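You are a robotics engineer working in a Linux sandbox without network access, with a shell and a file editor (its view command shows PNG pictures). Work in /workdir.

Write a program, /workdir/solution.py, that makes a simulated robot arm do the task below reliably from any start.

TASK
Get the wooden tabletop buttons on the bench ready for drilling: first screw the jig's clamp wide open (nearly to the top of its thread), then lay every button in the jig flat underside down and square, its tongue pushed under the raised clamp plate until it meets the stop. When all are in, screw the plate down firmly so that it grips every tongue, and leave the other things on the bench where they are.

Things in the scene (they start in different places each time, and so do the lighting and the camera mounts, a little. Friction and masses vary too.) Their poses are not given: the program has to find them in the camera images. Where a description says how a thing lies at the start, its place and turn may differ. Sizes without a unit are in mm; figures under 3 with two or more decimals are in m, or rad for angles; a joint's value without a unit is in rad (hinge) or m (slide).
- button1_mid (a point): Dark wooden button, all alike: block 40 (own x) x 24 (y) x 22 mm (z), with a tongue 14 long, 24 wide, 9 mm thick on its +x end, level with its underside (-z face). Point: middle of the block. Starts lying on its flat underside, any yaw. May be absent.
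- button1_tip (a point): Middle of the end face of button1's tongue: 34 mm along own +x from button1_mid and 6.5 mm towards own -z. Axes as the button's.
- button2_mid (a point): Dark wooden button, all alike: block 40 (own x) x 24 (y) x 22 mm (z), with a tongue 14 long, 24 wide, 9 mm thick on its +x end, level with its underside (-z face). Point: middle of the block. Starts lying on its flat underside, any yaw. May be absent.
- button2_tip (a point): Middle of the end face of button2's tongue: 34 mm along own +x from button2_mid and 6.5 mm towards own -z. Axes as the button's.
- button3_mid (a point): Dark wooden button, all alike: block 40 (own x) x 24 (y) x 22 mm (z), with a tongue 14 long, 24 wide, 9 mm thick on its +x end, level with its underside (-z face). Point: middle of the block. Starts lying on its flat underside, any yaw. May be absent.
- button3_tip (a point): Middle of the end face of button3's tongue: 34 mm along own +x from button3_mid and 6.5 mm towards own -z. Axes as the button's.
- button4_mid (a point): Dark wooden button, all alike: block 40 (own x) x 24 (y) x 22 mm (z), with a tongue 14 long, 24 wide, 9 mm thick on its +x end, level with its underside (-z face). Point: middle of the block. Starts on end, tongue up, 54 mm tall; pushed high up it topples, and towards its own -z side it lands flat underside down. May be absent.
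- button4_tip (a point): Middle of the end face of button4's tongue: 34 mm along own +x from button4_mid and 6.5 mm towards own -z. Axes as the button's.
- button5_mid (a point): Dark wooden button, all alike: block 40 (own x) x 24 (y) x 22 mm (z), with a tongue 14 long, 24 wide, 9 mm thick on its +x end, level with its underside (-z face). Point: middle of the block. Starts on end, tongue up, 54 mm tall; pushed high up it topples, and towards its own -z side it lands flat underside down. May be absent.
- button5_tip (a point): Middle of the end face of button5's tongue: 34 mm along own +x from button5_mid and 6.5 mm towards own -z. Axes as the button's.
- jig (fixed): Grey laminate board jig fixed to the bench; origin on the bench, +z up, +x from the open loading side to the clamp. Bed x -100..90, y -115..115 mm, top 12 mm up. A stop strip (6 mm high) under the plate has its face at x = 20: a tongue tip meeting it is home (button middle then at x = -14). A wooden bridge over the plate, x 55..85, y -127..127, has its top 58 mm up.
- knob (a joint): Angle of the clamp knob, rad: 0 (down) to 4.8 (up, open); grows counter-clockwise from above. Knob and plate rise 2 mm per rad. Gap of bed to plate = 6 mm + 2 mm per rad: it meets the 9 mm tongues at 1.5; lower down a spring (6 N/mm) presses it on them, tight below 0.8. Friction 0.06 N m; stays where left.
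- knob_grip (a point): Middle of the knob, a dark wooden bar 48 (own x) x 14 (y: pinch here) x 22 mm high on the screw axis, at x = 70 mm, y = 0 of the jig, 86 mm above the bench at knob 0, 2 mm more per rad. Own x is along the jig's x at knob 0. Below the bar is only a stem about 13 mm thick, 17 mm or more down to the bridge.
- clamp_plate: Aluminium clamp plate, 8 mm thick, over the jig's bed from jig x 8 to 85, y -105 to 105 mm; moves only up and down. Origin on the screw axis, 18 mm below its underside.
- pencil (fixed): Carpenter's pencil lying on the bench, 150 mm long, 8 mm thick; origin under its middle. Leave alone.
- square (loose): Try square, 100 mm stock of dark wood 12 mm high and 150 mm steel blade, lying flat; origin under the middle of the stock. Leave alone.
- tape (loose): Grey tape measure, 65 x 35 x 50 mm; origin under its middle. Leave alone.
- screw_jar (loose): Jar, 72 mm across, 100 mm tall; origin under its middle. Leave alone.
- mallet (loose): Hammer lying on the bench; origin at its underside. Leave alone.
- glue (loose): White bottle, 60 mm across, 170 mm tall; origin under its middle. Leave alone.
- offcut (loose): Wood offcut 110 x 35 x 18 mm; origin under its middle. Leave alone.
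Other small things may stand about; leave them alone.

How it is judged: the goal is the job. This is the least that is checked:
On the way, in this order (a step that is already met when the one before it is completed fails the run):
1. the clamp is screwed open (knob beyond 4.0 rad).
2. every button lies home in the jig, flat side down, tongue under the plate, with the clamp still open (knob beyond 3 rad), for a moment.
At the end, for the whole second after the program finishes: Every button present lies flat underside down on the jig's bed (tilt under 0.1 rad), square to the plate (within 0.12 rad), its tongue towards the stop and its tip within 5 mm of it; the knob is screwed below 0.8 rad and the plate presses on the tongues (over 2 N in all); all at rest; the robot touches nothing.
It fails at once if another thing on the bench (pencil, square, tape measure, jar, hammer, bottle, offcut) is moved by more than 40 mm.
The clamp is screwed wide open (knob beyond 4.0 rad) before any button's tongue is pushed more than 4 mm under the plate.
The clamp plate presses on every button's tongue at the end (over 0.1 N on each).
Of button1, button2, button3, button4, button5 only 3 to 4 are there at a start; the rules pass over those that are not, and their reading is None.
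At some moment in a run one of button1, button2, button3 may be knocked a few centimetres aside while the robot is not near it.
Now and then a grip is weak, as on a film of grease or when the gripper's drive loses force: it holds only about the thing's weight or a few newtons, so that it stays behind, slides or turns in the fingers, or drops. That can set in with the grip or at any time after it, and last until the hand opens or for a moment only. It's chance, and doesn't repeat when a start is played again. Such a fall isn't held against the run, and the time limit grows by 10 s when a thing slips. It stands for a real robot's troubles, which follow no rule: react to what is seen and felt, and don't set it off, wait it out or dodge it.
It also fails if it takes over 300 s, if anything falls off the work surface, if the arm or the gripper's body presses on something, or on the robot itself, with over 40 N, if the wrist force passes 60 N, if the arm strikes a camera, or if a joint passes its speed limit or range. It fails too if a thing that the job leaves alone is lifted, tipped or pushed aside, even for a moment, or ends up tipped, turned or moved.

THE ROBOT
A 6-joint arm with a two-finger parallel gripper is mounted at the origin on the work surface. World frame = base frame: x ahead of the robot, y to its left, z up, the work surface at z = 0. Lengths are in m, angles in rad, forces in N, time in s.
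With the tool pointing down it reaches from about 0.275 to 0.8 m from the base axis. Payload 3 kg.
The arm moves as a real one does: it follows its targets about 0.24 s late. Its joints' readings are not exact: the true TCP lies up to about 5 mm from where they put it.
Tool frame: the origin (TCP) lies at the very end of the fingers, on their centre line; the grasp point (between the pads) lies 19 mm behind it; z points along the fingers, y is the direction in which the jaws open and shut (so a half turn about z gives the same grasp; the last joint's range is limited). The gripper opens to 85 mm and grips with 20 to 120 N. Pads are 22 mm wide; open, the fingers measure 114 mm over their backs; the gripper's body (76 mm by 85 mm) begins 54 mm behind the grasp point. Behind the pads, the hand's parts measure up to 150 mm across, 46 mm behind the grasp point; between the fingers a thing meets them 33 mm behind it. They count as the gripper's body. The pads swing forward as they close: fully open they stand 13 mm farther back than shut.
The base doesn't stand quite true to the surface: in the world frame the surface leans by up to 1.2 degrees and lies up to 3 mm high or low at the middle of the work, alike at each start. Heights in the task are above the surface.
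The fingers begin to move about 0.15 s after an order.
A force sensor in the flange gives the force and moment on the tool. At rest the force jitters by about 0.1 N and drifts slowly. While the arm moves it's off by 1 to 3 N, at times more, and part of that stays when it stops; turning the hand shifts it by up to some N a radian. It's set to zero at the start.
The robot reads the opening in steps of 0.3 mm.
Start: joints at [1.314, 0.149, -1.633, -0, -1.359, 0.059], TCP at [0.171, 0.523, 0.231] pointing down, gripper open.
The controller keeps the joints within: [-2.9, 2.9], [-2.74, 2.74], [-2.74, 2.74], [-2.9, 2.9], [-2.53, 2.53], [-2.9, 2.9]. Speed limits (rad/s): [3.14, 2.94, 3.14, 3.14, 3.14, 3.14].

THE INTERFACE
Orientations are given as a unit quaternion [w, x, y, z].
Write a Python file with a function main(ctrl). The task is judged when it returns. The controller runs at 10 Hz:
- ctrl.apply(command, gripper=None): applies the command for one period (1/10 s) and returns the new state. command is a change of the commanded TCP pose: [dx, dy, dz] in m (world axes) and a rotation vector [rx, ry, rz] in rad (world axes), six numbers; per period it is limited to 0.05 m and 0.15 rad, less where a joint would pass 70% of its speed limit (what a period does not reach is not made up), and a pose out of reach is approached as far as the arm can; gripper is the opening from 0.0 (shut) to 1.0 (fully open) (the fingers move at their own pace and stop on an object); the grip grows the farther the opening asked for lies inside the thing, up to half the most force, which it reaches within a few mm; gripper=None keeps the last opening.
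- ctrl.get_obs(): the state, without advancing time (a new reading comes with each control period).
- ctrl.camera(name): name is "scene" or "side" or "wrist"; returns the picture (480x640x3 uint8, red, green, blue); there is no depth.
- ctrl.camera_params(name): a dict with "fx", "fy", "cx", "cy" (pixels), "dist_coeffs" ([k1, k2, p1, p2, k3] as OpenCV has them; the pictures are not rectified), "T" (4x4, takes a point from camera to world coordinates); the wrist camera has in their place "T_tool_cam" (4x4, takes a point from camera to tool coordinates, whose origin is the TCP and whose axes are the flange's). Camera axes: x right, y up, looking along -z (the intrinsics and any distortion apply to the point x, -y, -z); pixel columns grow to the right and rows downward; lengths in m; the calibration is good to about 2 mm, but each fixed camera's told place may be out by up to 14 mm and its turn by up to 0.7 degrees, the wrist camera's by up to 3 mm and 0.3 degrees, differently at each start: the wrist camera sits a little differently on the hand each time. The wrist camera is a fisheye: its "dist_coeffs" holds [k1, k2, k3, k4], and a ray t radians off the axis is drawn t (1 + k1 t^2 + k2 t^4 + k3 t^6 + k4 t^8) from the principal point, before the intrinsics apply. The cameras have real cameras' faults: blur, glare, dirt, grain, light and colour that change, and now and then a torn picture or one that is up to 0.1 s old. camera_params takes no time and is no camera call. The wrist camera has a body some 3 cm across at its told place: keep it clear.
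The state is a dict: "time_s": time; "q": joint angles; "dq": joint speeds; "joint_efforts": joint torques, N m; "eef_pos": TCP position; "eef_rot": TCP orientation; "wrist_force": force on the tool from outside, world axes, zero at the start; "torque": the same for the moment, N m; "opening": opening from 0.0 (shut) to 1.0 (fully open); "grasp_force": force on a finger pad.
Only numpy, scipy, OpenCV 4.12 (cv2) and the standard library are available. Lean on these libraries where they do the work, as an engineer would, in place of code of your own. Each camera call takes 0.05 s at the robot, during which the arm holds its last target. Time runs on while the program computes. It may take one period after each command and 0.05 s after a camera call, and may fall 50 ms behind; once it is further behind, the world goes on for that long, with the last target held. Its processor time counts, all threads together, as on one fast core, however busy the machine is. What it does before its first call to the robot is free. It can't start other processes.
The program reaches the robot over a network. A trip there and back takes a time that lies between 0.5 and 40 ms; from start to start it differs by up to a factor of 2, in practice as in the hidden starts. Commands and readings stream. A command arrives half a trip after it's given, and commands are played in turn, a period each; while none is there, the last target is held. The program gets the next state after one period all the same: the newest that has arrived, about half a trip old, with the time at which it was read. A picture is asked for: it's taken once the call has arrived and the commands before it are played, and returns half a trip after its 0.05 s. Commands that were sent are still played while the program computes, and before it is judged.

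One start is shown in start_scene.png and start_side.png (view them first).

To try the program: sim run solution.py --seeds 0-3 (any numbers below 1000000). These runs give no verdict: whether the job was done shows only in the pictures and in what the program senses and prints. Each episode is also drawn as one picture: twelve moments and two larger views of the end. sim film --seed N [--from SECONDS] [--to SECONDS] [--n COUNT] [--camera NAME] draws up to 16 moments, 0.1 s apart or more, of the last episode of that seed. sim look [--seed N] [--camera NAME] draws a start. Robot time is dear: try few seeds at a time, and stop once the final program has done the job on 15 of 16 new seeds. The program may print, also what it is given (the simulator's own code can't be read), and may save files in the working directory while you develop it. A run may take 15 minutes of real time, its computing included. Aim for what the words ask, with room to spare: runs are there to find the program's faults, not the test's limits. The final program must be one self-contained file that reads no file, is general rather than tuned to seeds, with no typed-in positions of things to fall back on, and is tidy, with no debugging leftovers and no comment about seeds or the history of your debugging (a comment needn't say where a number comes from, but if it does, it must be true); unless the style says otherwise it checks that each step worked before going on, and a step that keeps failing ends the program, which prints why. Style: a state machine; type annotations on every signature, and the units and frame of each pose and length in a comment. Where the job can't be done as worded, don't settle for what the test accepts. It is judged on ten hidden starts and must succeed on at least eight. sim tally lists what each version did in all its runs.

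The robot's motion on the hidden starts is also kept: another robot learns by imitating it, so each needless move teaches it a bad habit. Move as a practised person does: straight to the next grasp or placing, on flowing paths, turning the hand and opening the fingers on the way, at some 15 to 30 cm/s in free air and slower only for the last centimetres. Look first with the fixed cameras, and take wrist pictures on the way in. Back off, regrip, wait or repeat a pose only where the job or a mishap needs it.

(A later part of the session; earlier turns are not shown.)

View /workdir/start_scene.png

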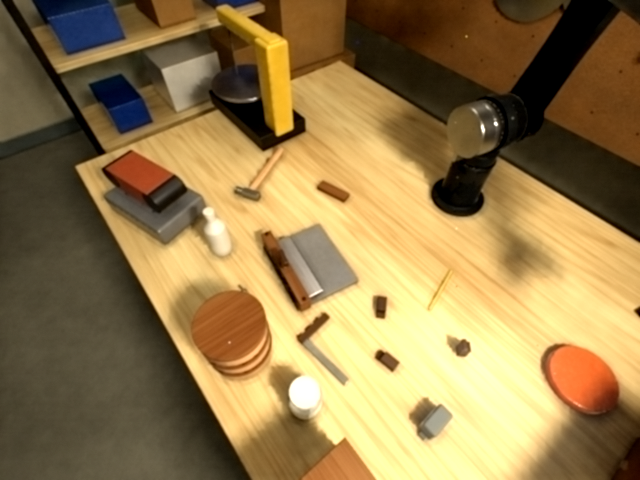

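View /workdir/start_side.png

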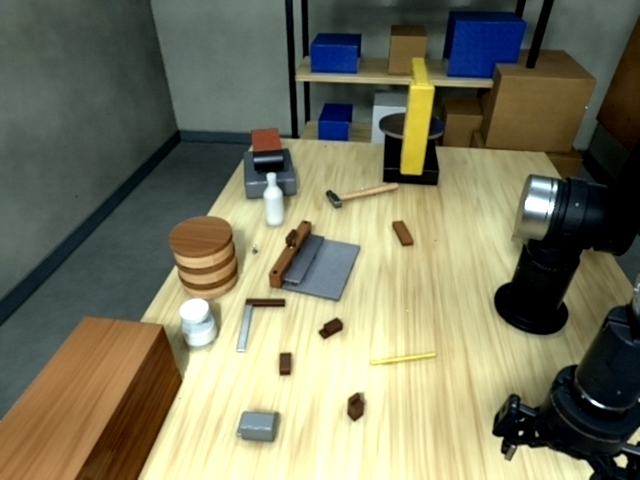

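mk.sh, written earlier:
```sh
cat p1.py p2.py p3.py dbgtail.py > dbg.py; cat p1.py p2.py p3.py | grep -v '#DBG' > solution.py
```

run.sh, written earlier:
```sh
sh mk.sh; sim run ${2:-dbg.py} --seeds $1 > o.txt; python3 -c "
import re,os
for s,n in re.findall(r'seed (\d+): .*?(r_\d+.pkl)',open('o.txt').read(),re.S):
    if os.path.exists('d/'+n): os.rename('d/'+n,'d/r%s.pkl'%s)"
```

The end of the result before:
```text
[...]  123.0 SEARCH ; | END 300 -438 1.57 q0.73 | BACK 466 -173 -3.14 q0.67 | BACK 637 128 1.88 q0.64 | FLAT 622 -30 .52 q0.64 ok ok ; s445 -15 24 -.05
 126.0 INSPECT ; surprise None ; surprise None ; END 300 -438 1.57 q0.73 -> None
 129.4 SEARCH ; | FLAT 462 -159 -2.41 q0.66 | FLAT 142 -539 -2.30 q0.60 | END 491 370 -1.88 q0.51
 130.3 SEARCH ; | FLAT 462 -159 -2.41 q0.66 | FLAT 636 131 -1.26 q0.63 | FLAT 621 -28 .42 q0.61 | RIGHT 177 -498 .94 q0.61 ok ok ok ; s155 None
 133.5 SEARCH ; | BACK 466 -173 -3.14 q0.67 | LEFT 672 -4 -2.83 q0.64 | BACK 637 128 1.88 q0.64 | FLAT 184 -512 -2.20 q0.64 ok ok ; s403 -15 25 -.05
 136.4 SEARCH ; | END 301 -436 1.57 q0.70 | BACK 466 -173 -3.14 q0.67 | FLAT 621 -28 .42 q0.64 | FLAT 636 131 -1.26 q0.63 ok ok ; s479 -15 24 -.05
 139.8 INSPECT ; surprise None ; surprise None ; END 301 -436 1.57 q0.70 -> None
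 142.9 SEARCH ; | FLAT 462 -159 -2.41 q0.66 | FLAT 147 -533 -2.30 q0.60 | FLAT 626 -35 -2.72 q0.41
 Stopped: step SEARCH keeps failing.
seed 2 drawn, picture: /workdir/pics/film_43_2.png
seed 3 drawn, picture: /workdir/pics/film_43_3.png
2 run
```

```bash
cd /workdir && cat mk.sh run.sh && cat p4.py
```

```bash
cd /workdir && cat p3.py; sim tally | tail -30
```

```bash
cd /workdir && cat p2.py
```

```bash
cd /workdir && cat p1.py
```

```text
cat p1.py p2.py p3.py p4.py dbgtail.py > dbg.py; cat p1.py p2.py p3.py p4.py | grep -v '#DBG' > solution.py
sh mk.sh; sim run ${2:-dbg.py} --seeds $1 > o.txt; python3 -c "
import re,os
for s,n in re.findall(r'seed (\d+): .*?(r_\d+.pkl)',open('o.txt').read(),re.S):
    if os.path.exists('d/'+n): os.rename('d/'+n,'d/r%s.pkl'%s)"
# ------------------------------------------------------------------- the job

KNOB_OPEN, KNOB_OPEN_ENOUGH = 4.55, 4.3     # rad
KNOB_TIGHT, KNOB_TIGHT_ENOUGH = 0.35, 0.62  # rad
KNOB_WIDTH = 14 * MM
KNOB_GAP = 36 * MM          # between the jaws around the knob
KNOB_HOVER = 0.13           # m, TCP above the bench
LANES = {3: np.array([-62, 0, 62]) * MM,        # jig y of the buttons' places, by their number
         4: np.array([-78, -26, 26, 78]) * MM}
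LANE_LIMIT = 90 * MM        # largest jig |y| with all of the tongue under the plate
LANE_ROOM = 31 * MM         # needed to each side of a lane's middle, for the fingers
GLIDE_X = HOME_X - 50 * MM  # jig x at which a carried button starts down to the bed
GLIDE_HEIGHT = 42 * MM      # its height above the bed there
ENTRY_X = HOME_X - 18 * MM  # jig x at which it is down, its tongue still clear of the plate
SKIM = 1.7 * MM             # its height above the bed when it is let go
STOP_FORCE = 2.5            # N that tell the tongue has met the stop
FIRM_SQUEEZE = 1.1 * MM     # jaw order inside a thing, for about 22 N
LIGHT_SQUEEZE = 0.5 * MM    # for about 12 N: the pads slide before the stiff arm can jam
JAW_SKEW = 0.3              # rad by which the closing jaws may have to turn a button
BUTTON_QUALITY = 0.75       # least match that counts as a button
DETOUR_COST = 10.0          # of staging a button, against one point of the hand colliding
TIME_LIMIT = 285.0          # s


class State(Enum):
    SURVEY = auto()         # find the jig, the buttons and the clutter
    OPEN_CLAMP = auto()
    CHOOSE = auto()         # settle on the next button
    INSPECT = auto()        # go there and look closely
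    TOPPLE = auto()         # push it over onto its underside
    STAGE = auto()          # or take it to the open bed, rolling it if need be
    LOAD = auto()           # lay it in the jig and slide it home
    NUDGE = auto()          # push home a button that lies square on the bed
    RESEAT = auto()         # square up one that has been knocked askew, and drag it to a lane
    CHECK = auto()          # see that all loaded buttons lie home
    RECOVER = auto()        # let go and back off after a mishap
    SEARCH = auto()         # look afresh for buttons that are unaccounted for
    CLOSE_CLAMP = auto()
    DONE = auto()


Tactic = tuple[float, State, Grip]      # cost, the step to take, and the grip it uses
VISIT_LIMITS = {State.SURVEY: 3, State.OPEN_CLAMP: 6, State.CLOSE_CLAMP: 6, State.TOPPLE: 8,
                State.STAGE: 10, State.LOAD: 14, State.SEARCH: 12, State.RECOVER: 12,
                State.NUDGE: 10, State.RESEAT: 8, State.INSPECT: 40}


class Job:
    """The state machine: each state is the method of its name and returns the next."""

    def __init__(self, ctrl: Any) -> None:
        self.arm = Arm(ctrl)
        self.jig = np.zeros(4)                  # m, rad, bench
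        self.knob = np.pi / 2                   # rad; a clamp not yet open is in its first half turn
        self.jig_as_seen: dict[str, Array] = {}     # its bench pose by each fixed camera
        self.clutter: Clutter
        self.loose: list[Button] = []
        self.seated: list[Button] = []
        self.count = FEWEST_BUTTONS             # buttons known to be there
        self.button: Button | None = None       # the one being dealt with
        self.grip = LOADING_GRIP
        self.decoys = np.zeros((0, 3))          # m, bench: dark spots known to be no buttons
        self.to_reseat: list[float] = []        # m, jig y of buttons that only look right
        self.vain_searches = 0
        self.regripping = False                 # a button that slipped where it lay
        self.interrupted = State.SURVEY         # the step that met the last mishap

    def run(self) -> None:
        state, visits = State.SURVEY, Counter()
        while state is not State.DONE:
            visits[state] += 1
            if visits[state] > VISIT_LIMITS.get(state, np.inf):
                raise Failure(f"step {state.name} keeps failing")
            if self.arm.obs["time_s"] > TIME_LIMIT:
                raise Failure(f"out of time at step {state.name}")
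            print('%.1f' % self.arm.obs['time_s'], state.name)  #DBG
            try:
                state = getattr(self, state.name.lower())()
            except Mishap as mishap:
                print(f"{state.name}: {mishap}")
                if state is not State.RECOVER:
                    self.interrupted = state
                state = State.RECOVER

    # ---- states

    def survey(self) -> State:
        arm = self.arm
        arm.calibrate_camera()
        views = [arm.look(name) for name in ("scene", "side", "wrist")]
        fixed = views[:2]
        poses, support = find_jig(fixed)
        if support < 0.43:
            return State.SURVEY
        self.jig = np.mean(poses, axis=0)
        self.jig_as_seen = dict(zip(("scene", "side"), poses))
        for view, pose in zip(fixed, poses):
            view.eye += (self.jig - pose)[:3]
        knob, _ = read_knob(fixed, self.jig, self.knob)
        arm.gap_order = KNOB_GAP
        arm.plan(self.knob_lookout(knob, KNOB_OPEN), TRAVEL_SPEED)
        found = find_buttons(views, self.jig, [], self.decoys, UPRIGHT, 7, arm.breathe)
        print('   ', self.jig, knob, arm.camera_offset, *found[:5], sep=' | ')  #DBG
        self.loose = [each for each in found if each.quality > BUTTON_QUALITY][:MOST_BUTTONS]
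        self.count = max(self.count, len(self.loose))
        for button in self.loose:
            button.rough = True
        self.clutter = Clutter(fixed, self.jig, self.loose, arm.breathe)
        self.decoys = np.vstack([open_spots(view, WORK_AREA, self.jig, self.loose)
                                 for view in fixed])
        arm.settle(1.5 * MM)
        view, jig = self.look_at_jig(30 * MM)
        self.correct_map(jig - self.jig)
        self.decoys[:, :2] += (jig - self.jig)[:2]
        self.jig = jig * [1, 1, 0, 1]
        self.update_knob(view, jig)
        return State.OPEN_CLAMP

    def open_clamp(self) -> State:
        self.turn_knob(KNOB_OPEN)
        self.update_knob(*self.look_at_jig(6 * MM))
        return State.CHOOSE if self.knob > KNOB_OPEN_ENOUGH else State.OPEN_CLAMP

    def choose(self) -> State:
        if len(self.loose + self.seated) < self.count and (self.vain_searches < 2 or not self.loose):
            return State.SEARCH
        if self.loose:
            self.button = min(self.loose, key=lambda each: (
                not each.on_bed(), self.tactic(each)[0] // DETOUR_COST, each.distance(self.jig)))
            return State.INSPECT
        views = self.fixed_views() if self.count < MOST_BUTTONS else []
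        self.travel(at_height(self.knob_hand(self.knob, KNOB_TIGHT), KNOB_HOVER), KNOB_GAP)
        self.find_loose(views, UPRIGHT, 2)
        return State.CHOOSE if self.loose else State.CLOSE_CLAMP

    def inspect(self) -> State:
        expected = self.button
        _, _, grip = self.tactic(expected)
        yaw = self.arm.within_wrist(grip.hand(expected.pose))[3]
        back, up = (30 * MM, 78 * MM) if expected.rest is Rest.END else (16 * MM, 58 * MM)
        hover = hand_pose(compose(np.r_[expected.pose[:3], yaw], [-back, 0, up, 0]))
        hover[2] += np.clip(self.intrusion(hover, grip.gap, 12 * MM, expected).max(), 0, 60 * MM)
        self.travel(self.arm.within_wrist(hover), grip.gap, expected)
        self.arm.settle(3 * MM)
        found = self.locate(expected)
        if found is None:       # look past glare or dirt from a little farther back
            self.arm.move(hand_pose(compose(self.arm.goal(), [-25 * MM, 0, 25 * MM, 0])), LIFT_SPEED)
            self.arm.settle(3 * MM)
            found = self.locate(expected)
        print('   ', expected, '->', found)  #DBG
        self.loose.remove(expected)
        if found is None:
            return State.SEARCH
        if found.resembles(expected) and expected.rough:
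            self.correct_map(found.pose - expected.pose)
        self.button = found
        if self.file_button(found):
            return State.CHOOSE
        _, action, self.grip = self.tactic(found)
        print('    cost', _)  #DBG
        return action if found.distance(expected.pose) < 30 * MM else State.INSPECT

    def topple(self) -> State:
        arm, button = self.arm, self.button
        start, end = [arm.within_wrist(TOPPLE_GRIP.hand(compose(button.pose, [x, 0, 0, 0])))
                      for x in (0.0, TOPPLE_STROKE)]
        self.line_up(start, TOPPLE_GRIP.gap)
        arm.move(start, LIFT_SPEED, overlap=2)
        arm.move(np.r_[end[:3], start[3:]], 0.07, overlap=1)
        button.rest, button.pose = Rest.FLAT, compose(button.pose, TOPPLED)
        return State.INSPECT

    def stage(self) -> State:
        self.pick_up()
        lane = self.carry_to_bed()
        if lane is None:
            return self.park()
        self.set_down(-80 * MM if self.button.rest is Rest.END else GLIDE_X, lane)
        return State.INSPECT

    def load(self) -> State:
        arm = self.arm
        self.pick_up()
        lane = self.carry_to_bed()
        if lane is None:
            return self.park()
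        # Keep moving towards the stop all the way: a joint that reverses sticks, and the hand dips.
        arm.move_warily(self.hand_over(ENTRY_X - 7 * MM, lane, 7 * MM), LIFT_SPEED, overlap=3)
        arm.move_warily(self.hand_over(ENTRY_X, lane, SKIM), 0.035, overlap=3)
        arm.move_warily(self.hand_over(HOME_X - 2 * MM, lane, SKIM), 0.045, overlap=3)
        arm.feel(self.hand_over(HOME_X + 4 * MM, lane, SKIM), 0.01, STOP_FORCE)
        print('    felt %.1f' % (relative(self.jig, arm.pose()[:4])[0] * 1e3))  #DBG
        arm.release(self.grip.width + 10 * MM)
        return self.leave_seat(lane)

    def nudge(self) -> State:
        x, y, _ = to_local(self.jig, self.button.pose[:3])
        self.come_down(self.hand_over(x - 9 * MM, y, 0.0), self.grip.gap)
        self.arm.move_warily(self.hand_over(HOME_X - 4 * MM, y, 0.0), 0.04, overlap=3)
        self.arm.feel(self.hand_over(HOME_X + 3 * MM, y, 0.0), 0.007, STOP_FORCE)
        print('    felt', relative(self.jig, self.arm.pose()[:4]))  #DBG
        self.arm.move(self.hand_over(HOME_X - 6 * MM, y, 2 * MM), 0.06, overlap=2)
        return self.leave_seat(y)

    def reseat(self) -> State:
        arm, button, grip = self.arm, self.button, self.grip
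        x, y, _ = to_local(self.jig, button.pose[:3])
        self.pick_up(LIGHT_SQUEEZE)
        self.to_reseat = [other for other in self.to_reseat if abs(other - y) > 12 * MM]
        if grip in NARROW_GRIPS:        # else it is a pair, which the jaws have now squared up
            # Stay short of the stop: a dragged button rides up in the pads and could land on it.
            x, y = min(x, HOME_X - 8 * MM), self.free_lane(button)
            arm.move(self.hand_over(x, y, MM), 0.04)
            arm.settle(1.5 * MM)
        arm.release(grip.width + 9 * MM)
        button.pose = compose(self.jig, [x, y, BED_TOP, 0])
        arm.move(at_height(arm.goal(), 50 * MM), LIFT_SPEED)
        return State.INSPECT

    def check(self) -> State:
        self.check_seats(*self.look_at_jig(8 * MM))
        return State.CHOOSE

    def recover(self) -> State:
        arm = self.arm
        lost_at = arm.pose()
        arm.release(max(arm.gap(), arm.held_width or 0.0) + 10 * MM)
        hand = arm.goal()
        if self.interrupted in (State.OPEN_CLAMP, State.CLOSE_CLAMP):
            arm.move(at_height(hand, KNOB_HOVER), LIFT_SPEED)
            arm.settle(5 * MM)
            self.update_knob(*self.look_at_jig(6 * MM))
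            return self.interrupted
        stayed_behind = self.button in self.loose and np.linalg.norm(
            (lost_at - self.grip.hand(self.button.pose))[:3] * [1, 1, 0.2]) < 12 * MM
        self.regripping = stayed_behind and not self.regripping
        if self.regripping:
            return State.INSPECT
        # Step aside, so that all cameras see the place at a slant.
        aside = np.r_[rot_z(hand[3])[:, 1] * 60 * MM, 0, -hand[4]]
        aside[:2] *= -np.sign(aside[1])
        arm.move(at_height(hand, KNOB_HOVER), LIFT_SPEED, overlap=4)
        arm.move(arm.within_wrist(arm.goal() + aside), TRAVEL_SPEED)
        return State.SEARCH

    def search(self) -> State:
        if self.vain_searches > 3:
            raise Failure(f"only {len(self.seated)} of {self.count} buttons can be found")
        if self.vain_searches:      # out of the fixed cameras' way, with the bed in full view
            y = (-0.08, 0.0, 0.08)[self.vain_searches - 1]      # m, jig
            self.travel(self.arm.within_wrist(hand_pose(compose(self.jig, [-0.08, y, 0.15, 0]))),
                        FULL_GAP)
        self.arm.settle(3 * MM)
        views = [*self.fixed_views(), self.arm.look("wrist")]
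        most = MOST_BUTTONS - len(self.seated) + 2 * self.vain_searches
        self.find_loose(views, list(Rest), most)
        if np.linalg.norm(self.arm.pose()[:2] - self.jig[:2]) < 0.17:
            self.note_bed(scan_bed(*self.look_at_jig(6 * MM)), views[-1], settled=False)
        complete = len(self.loose + self.seated) >= self.count
        self.vain_searches = 0 if complete else self.vain_searches + 1
        return State.CHOOSE

    def close_clamp(self) -> State:
        self.turn_knob(KNOB_TIGHT)
        self.arm.settle(3 * MM)
        view, jig = self.look_at_jig(6 * MM)
        left_at = self.knob
        self.update_knob(view, jig)
        if self.knob > left_at + 0.25:
            print("The knob sprang back: a tongue must be lying high.")
            self.unseat(self.seated)
            return State.OPEN_CLAMP
        over_row = to_local(jig, view.eye)[0] < KNOB_X      # else the clamp and the hand hide it
        if over_row and not self.check_seats(view, jig) and self.loose:
            return State.OPEN_CLAMP     # one is seen astray, not merely lost in glare
        return State.DONE if self.knob < KNOB_TIGHT_ENOUGH else State.CLOSE_CLAMP

    # ---- looking

    def fixed_views(self) -> list[View]:
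        """New pictures from the fixed cameras, their places corrected by the jig's."""
        views = [self.arm.look(name) for name in self.jig_as_seen]
        for view, pose in zip(views, self.jig_as_seen.values()):
            view.eye += (self.jig - pose)[:3]
        return views

    def correct_map(self, error: Array) -> None:
        """Shift what only the fixed cameras have placed by their `error` (m, bench) nearby."""
        self.clutter.corner += error[:2]
        for button in self.loose:
            if button.rough:
                button.pose[:2] += error[:2]

    def look_at_jig(self, doubt: float) -> tuple[View, Array]:
< truncated lines 300-396 >
...       return len(self.seated) >= loaded

    # ---- planning

    def must_reseat(self, y: float) -> bool:
        return any(abs(y - other) <= 12 * MM for other in self.to_reseat)

    def unseat(self, buttons: Sequence[Button]) -> None:
        """Have seated buttons drawn back and pushed home again."""
        self.to_reseat = [to_local(self.jig, each.pose[:3])[1] for each in buttons]
        self.loose += buttons
        self.seated = [each for each in self.seated if each not in buttons]

    def free_lane(self, button: Button) -> float | None:
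        """Jig y (m) with room for a button: the nearest if it is on the bed, else the farthest."""
        lanes = np.r_[LANES[self.count], np.linspace(-LANE_LIMIT, LANE_LIMIT, 91)]
        free = np.ones(len(lanes), bool)
        for other in self.seated + self.loose:
            x, y, _ = to_local(self.jig, to_bench(other.pose, BUTTON_CORNERS[other.rest])).T
            if other is not button and other.on_bed():
                free &= (lanes < y.min() - LANE_ROOM) | (lanes > y.max() + LANE_ROOM)
        distance = abs(lanes - to_local(self.jig, button.pose[:3])[1])
        irregular = np.arange(len(lanes)) >= self.count
        cost = distance + 0.05 * irregular if button.on_bed() else irregular - distance
        return float(lanes[free][cost[free].argmin()]) if free.any() else None

    def hand_over(self, x: float, y: float, lift: float) -> Array:
        """Hand pose (bench) that has the button square at jig `x`, `y`, `lift` over the bed (m)."""
        hand = self.grip.hand(compose(self.jig, [x, y, BED_TOP + lift, 0]))
        if self.grip.lean:
            taken = self.grip.hand(np.zeros(4))
            held = hand_turn(taken).inv().apply(BUTTON_CORNERS[self.button.rest] - taken[:3])
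            hand[4] *= -1
            hand[2] = BED_TOP + lift - hand_turn(hand).apply(held)[:, 2].min()
        return self.arm.within_wrist(hand)

    def skyline(self, points: Array, but: Button | None) -> Array:
        """Top (m) of whatever stands at points (m, bench), but for one button."""
        heights = self.clutter.height(points)
        things = [(self.jig, [BED, *CLAMP_BULK])]
        things += [(each.pose, BUTTON[each.rest]) for each in self.loose + self.seated
                   if each is not but]
        for pose, solids in things:
            local = to_local(pose, points)[:, :2]
            for solid in solids:
                heights = np.maximum(heights, inside(local, [solid[:, :2]]) * (pose[2] + solid[1, 2]))
        return heights

    def intrusion(self, hand: Array, gap: float, margin: float, but: Button) -> Array:
        """How deep (m) points of the hand, widened by `margin` (m), reach into other things."""
        points = underside_points([BODY, CAMERA_BODY, *finger_solids(gap)], margin)
        points = hand_turn(hand).apply(points) + hand[:3]
        return self.skyline(points, but) - points[:, 2]

    def grip_cost(self, button: Button, grip: Grip, pose: Array) -> float:
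        """Count of the hand's points that collide as it takes `button` at `pose` (bench).

        More is added if the wrist falls short of the grip's yaw.
        """
        hand = grip.hand(pose)
        reached = self.arm.within_wrist(hand)
        skew = abs(wrap(reached[3] - hand[3]))
        margin = 2 * MM if button.on_bed() else 5 * MM
        return ((self.intrusion(reached, grip.gap, margin, button) > 0).sum()
                + 20.0 * skew * bool(grip.turn) + 1000.0 * (skew > JAW_SKEW))

    def tactic(self, button: Button) -> Tactic:
        """The cheapest next step for a button."""
        pose, lane = button.pose, self.free_lane(button)
        options = []
        if (button.rest is Rest.FLAT and button.on_bed()
                and abs(wrap(pose[3] - self.jig[3])) < 1.0):
            options = self.tactics_on_bed(button, lane)
        if not options or to_local(self.jig, to_bench(pose, [34 * MM, 0, 0]))[0] < 3 * MM:
            options += [(DETOUR_COST + self.grip_cost(button, grip, pose)
                         + abs(grip.turn) / 2 + abs(wrap(pose[3] + grip.turn - self.arm.goal()[3]))
                         + 100.0 * (lane is None), State.STAGE, grip)
                        for grip in STAGING_GRIPS[button.rest]]
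            if button.rest is Rest.FLAT:
                options.append((self.grip_cost(button, LOADING_GRIP, pose)
                                + 100.0 * (lane is None), State.LOAD, LOADING_GRIP))
        if button.rest is Rest.END:
            landing = plane_grid([12 * MM, 70 * MM, -16 * MM, 16 * MM], 4 * MM, 0.0).reshape(-1, 3)
            uneven = abs(self.skyline(to_bench(pose, landing), button) - pose[2]) > MM
            options.append((3.0 * uneven.sum() + self.grip_cost(button, TOPPLE_GRIP, pose)
                            + self.grip_cost(button, LOADING_GRIP, compose(pose, TOPPLED)),
                            State.TOPPLE, TOPPLE_GRIP))
        return min(options, key=lambda option: option[0])

    def tactics_on_bed(self, button: Button, lane: float | None) -> list[Tactic]:
        """Ways to get a flat button that faces the plate home without lifting it."""
        x, y, _, yaw = relative(self.jig, button.pose)
        square = abs(yaw) < min(0.05 + 5 * (HOME_X - x), 0.15) and abs(y) < LANE_LIMIT
        square &= not self.must_reseat(y)
        in_lane = lane is not None and abs(lane - y) < 7 * MM
        options = [((0.0 if in_lane else 4.0) if square else 50.0, State.NUDGE, NUDGE_GRIP)]
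        if lane is not None and abs(lane - y) < 55 * MM:
            options += [(1.0 + 5.0 * self.grip_cost(button, grip, button.pose),
                         State.RESEAT, grip) for grip in NARROW_GRIPS]
        for other in self.seated + self.loose:
            if other is not button and other.distance(button.pose) < 36 * MM:
                middle = to_local(button.pose, other.pose[:3]) / 2
                pair = Grip(-yaw, 48 * MM, (*middle[:2], 11 * MM),
                            play=2 * abs(middle[1]) - 12 * MM)
                options.append((6.0, State.RESEAT, pair))
        return options

    def safe_height(self, start: Array, goal: Array, but: Button | None) -> float:
        """Least TCP height (m) at which the hand and its load clear all between two places."""
        line = np.linspace(start[:3], goal[:3], 25)
        around = plane_grid([-0.08, 0.08, -0.08, 0.08], 10 * MM, 0.0).reshape(-1, 3)
        radius = np.linalg.norm(around, axis=1)
        headroom = np.select([radius < 45 * MM, radius < 82 * MM], [-22 * MM, 35 * MM], np.inf)
        tops = self.skyline((line[:, None] + around).reshape(-1, 3), but).reshape(len(line), -1)
        return min((tops - headroom).max(), KNOB_HOVER)

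    def knob_hand(self, knob: float, goal: float) -> Array:
        """Hand pose (bench) on the bar at `knob` that can turn it farthest to `goal` (rad)."""
        hand = hand_pose(knob_pose(self.jig, knob) - [0, 0, 8 * MM, 0])
        middle = self.arm.mid_yaw(hand)
        starts = wrap(hand[3] - middle + np.array([0, np.pi]))
        hand[3] = middle + min(starts[abs(starts) < WRIST_RANGE],
                               key=lambda start: abs(start + goal - knob))
        return hand

    def knob_lookout(self, knob: float, goal: float) -> Array:
        """Hand pose (bench) above the bar, with all of the bar in the wrist camera's view."""
        hand = at_height(self.knob_hand(knob, goal), KNOB_HOVER)
        return hand_pose(compose(hand, [-20 * MM, 0, 0, 0]))

    # ---- moving

    def travel(self, goal: Array, gap: float | None, but: Button | None = None,
               least: float = 0.0) -> None:
        """Set off for `goal` in an arch at least `least` (m) high; the last stroke stays queued."""
        arm = self.arm
        start = arm.goal()
        height = max(self.safe_height(start, goal, but), least)
        if height > start[2] + 2 * MM:
            arm.move(at_height(start, height), LIFT_SPEED, overlap=3)
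        if gap is not None:
            arm.gap_order = gap
        if height > goal[2] + 2 * MM:
            arm.move(at_height(goal, height), TRAVEL_SPEED, overlap=3)
        arm.plan(goal, TRAVEL_SPEED)

    def line_up(self, hand: Array, gap: float) -> None:
        """Get above `hand` with the jaws at `gap` (m), unless that can be done on the way down."""
        arm = self.arm
        start = arm.goal()
        arm.gap_order = gap
        if (np.linalg.norm((hand - start)[:2]) > 27 * MM or abs(hand - start)[3:].max() > 0.25
                or abs(arm.gap() - gap) > 10 * MM):
            above = hand.copy()
            above[:3] -= hand_turn(hand).apply([0, 0, max(start[2] - hand[2], 0) / np.cos(hand[4])])
            self.travel(above, gap, self.button)
            arm.play(2)

    def come_down(self, hand: Array, gap: float) -> None:
        """Lower the jaws, `gap` (m) apart, around a thing: centred early, slow at the end."""
        arm = self.arm
        self.line_up(hand, gap)
        if not hand[4]:
            arm.move(at_height(hand, arm.goal()[2]), TRAVEL_SPEED, overlap=3)
        arm.move_warily(at_height(hand, hand[2] + 8 * MM), LIFT_SPEED, overlap=3)
        arm.move_warily(hand, 0.05)
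        arm.settle(4 * MM)

    def pick_up(self, squeeze: float = FIRM_SQUEEZE) -> None:
        self.come_down(self.arm.within_wrist(self.grip.hand(self.button.pose)), self.grip.gap)
        self.arm.grip(self.grip.width, squeeze)

    def carry_to_bed(self) -> float | None:
        """Bring the held button over a lane that is seen to be free; return its jig y (m)."""
        arm, button = self.arm, self.button
        x, y, _, yaw = relative(self.jig, button.pose)
        lane = self.free_lane(button)
        if (lane is not None and button.on_bed() and self.grip is LOADING_GRIP
                and abs(y - lane) < 10 * MM and abs(yaw) < 0.4):
            arm.move(at_height(arm.goal(), arm.goal()[2] + 16 * MM), LIFT_SPEED, overlap=1)
            arm.move(self.hand_over(min(x, ENTRY_X - 18 * MM), lane, 16 * MM), LIFT_SPEED, overlap=2)
            return lane
        aim = lane or 0.0
        skewed = abs(wrap(self.grip.hand(button.pose)[3] - arm.goal()[3])) > 0.04
        self.travel(self.hand_over(GLIDE_X, aim, GLIDE_HEIGHT), None, button,
                    arm.goal()[2] + GLIDE_HEIGHT)
        arm.play(2)
        if skewed or sum(not each.on_bed() for each in self.loose) < self.count:
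            arm.settle(14 * MM)
            if not self.look_past_load(skewed):
                arm.move(self.hand_over(GLIDE_X - 50 * MM, aim, 2 * GLIDE_HEIGHT), TRAVEL_SPEED)
                arm.settle(3 * MM)
                self.look_past_load(False)
            lane = self.free_lane(button)
        if lane is not None:
            start = self.hand_over(GLIDE_X, lane, GLIDE_HEIGHT)
            if not np.allclose(arm.goal(), start, atol=MM):
                arm.move(start, TRAVEL_SPEED)
        return lane

    def look_past_load(self, skewed: bool) -> bool:
        """Scan the bed with a button in hand; return whether none has gone missing.

        Friction can keep a `skewed` button from squaring up in the jaws, so it is measured.
        """
        known = len(self.seated + self.loose)
        view, jig = self.look_at_jig(9 * MM)
        if skewed and self.grip is LOADING_GRIP:
            square = compose(self.arm.pose(), [*np.negative(self.grip.tips), 0])
            pose, support = fit_outline(view, BUTTON[Rest.FLAT], square, [4 * MM, MM, 0, 0.2], MM)
            print('    inhand', relative(square, pose), round(support, 2))  #DBG
            if support > 0.45:
                x, _, _, turn = relative(pose, square)
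                self.grip = replace(self.grip, turn=turn, tips=(x, *self.grip.tips[1:]))
        taken = self.grip.hand(np.zeros(4))
        held = hand_turn(taken).inv().apply(BUTTON_CORNERS[self.button.rest] - taken[:3])
        view.hand.append(np.array([held.min(0) - 5 * MM, held.max(0) + 5 * MM]))    # m, tool
        self.note_bed(scan_bed(view, jig), view, settled=False, but=self.button)
        return len(self.seated + self.loose) >= known

    def set_down(self, x: float, y: float) -> None:
        """Leave the held button on the bed at jig `x`, `y` (m), and lift the hand off it."""
        arm, button, grip = self.arm, self.button, self.grip
        arm.move(self.hand_over(x, y, GLIDE_HEIGHT), TRAVEL_SPEED, overlap=2)
        arm.move_warily(self.hand_over(x, y, 8 * MM), LIFT_SPEED, overlap=3)
        arm.move_warily(self.hand_over(x, y, MM), 0.035)
        arm.settle(2 * MM)
        arm.release(grip.gap)
        if grip.lean and button.rest is Rest.BACK:
            button.rest = Rest.LEFT if grip.lean * grip.turn < 0 else Rest.RIGHT
        elif grip.lean:
            button.rest = Rest.FLAT
        button.pose = compose(self.jig, [x, y, BED_TOP, 0])
        self.regripping = False
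        arm.move(at_height(arm.goal(), arm.goal()[2] + 45 * MM), LIFT_SPEED, overlap=1)

    def park(self) -> State:
        """With no lane free, leave the held button behind the row until one is cleared."""
        def jig_y(button: Button) -> float:
            return to_local(self.jig, button.pose[:3])[1]

        row = [each for each in self.seated + self.loose if each.on_bed() and each is not self.button]
        stray = max(row, key=lambda each: abs(LANES[self.count] - jig_y(each)).min())
        self.set_down(-74 * MM, -np.copysign(60 * MM, jig_y(stray)))
        if stray in self.seated:
            self.unseat([stray])
        return State.CHOOSE

    def leave_seat(self, y: float) -> State:
        """Book the button as home at jig `y` (m), and rise to where the camera sees the row."""
        self.button.pose = compose(self.jig, [HOME_X, y, BED_TOP, 0])
        self.loose.remove(self.button)
        self.seated.append(self.button)
        self.regripping = False
        self.arm.move(hand_pose(compose(self.arm.goal(), [-12 * MM, 0, 60 * MM, 0])), LIFT_SPEED)
        self.arm.settle(10 * MM)
        return State.CHECK

    def turn_knob(self, goal: float) -> None:
        """Take the bar, screw it to `goal` (rad) or as far as the wrist goes, and let go."""
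        arm = self.arm
        start, hand = self.knob, self.knob_hand(self.knob, goal)
        arm.play(2)
        self.come_down(hand, KNOB_GAP)
        arm.grip(KNOB_WIDTH, LIGHT_SQUEEZE)
        middle = arm.mid_yaw(hand)
        turn = np.clip(hand[3] + goal - start, middle - WRIST_RANGE, middle + WRIST_RANGE) - hand[3]
        try:
            arm.move(arm.goal() + [0, 0, SCREW_LEAD * turn, turn, 0], LIFT_SPEED)
            arm.settle(3 * MM)
        finally:
            self.knob = start + arm.pose()[3] - hand[3]
        arm.release(KNOB_GAP)
        arm.move(at_height(arm.goal(), KNOB_HOVER), LIFT_SPEED)


def main(ctrl: Any) -> None:
    try:
        Job(ctrl).run()
        print("Done: all buttons lie home and the clamp is tight.")
    except Failure as failure:
        print(f"Stopped: {failure}.")
```

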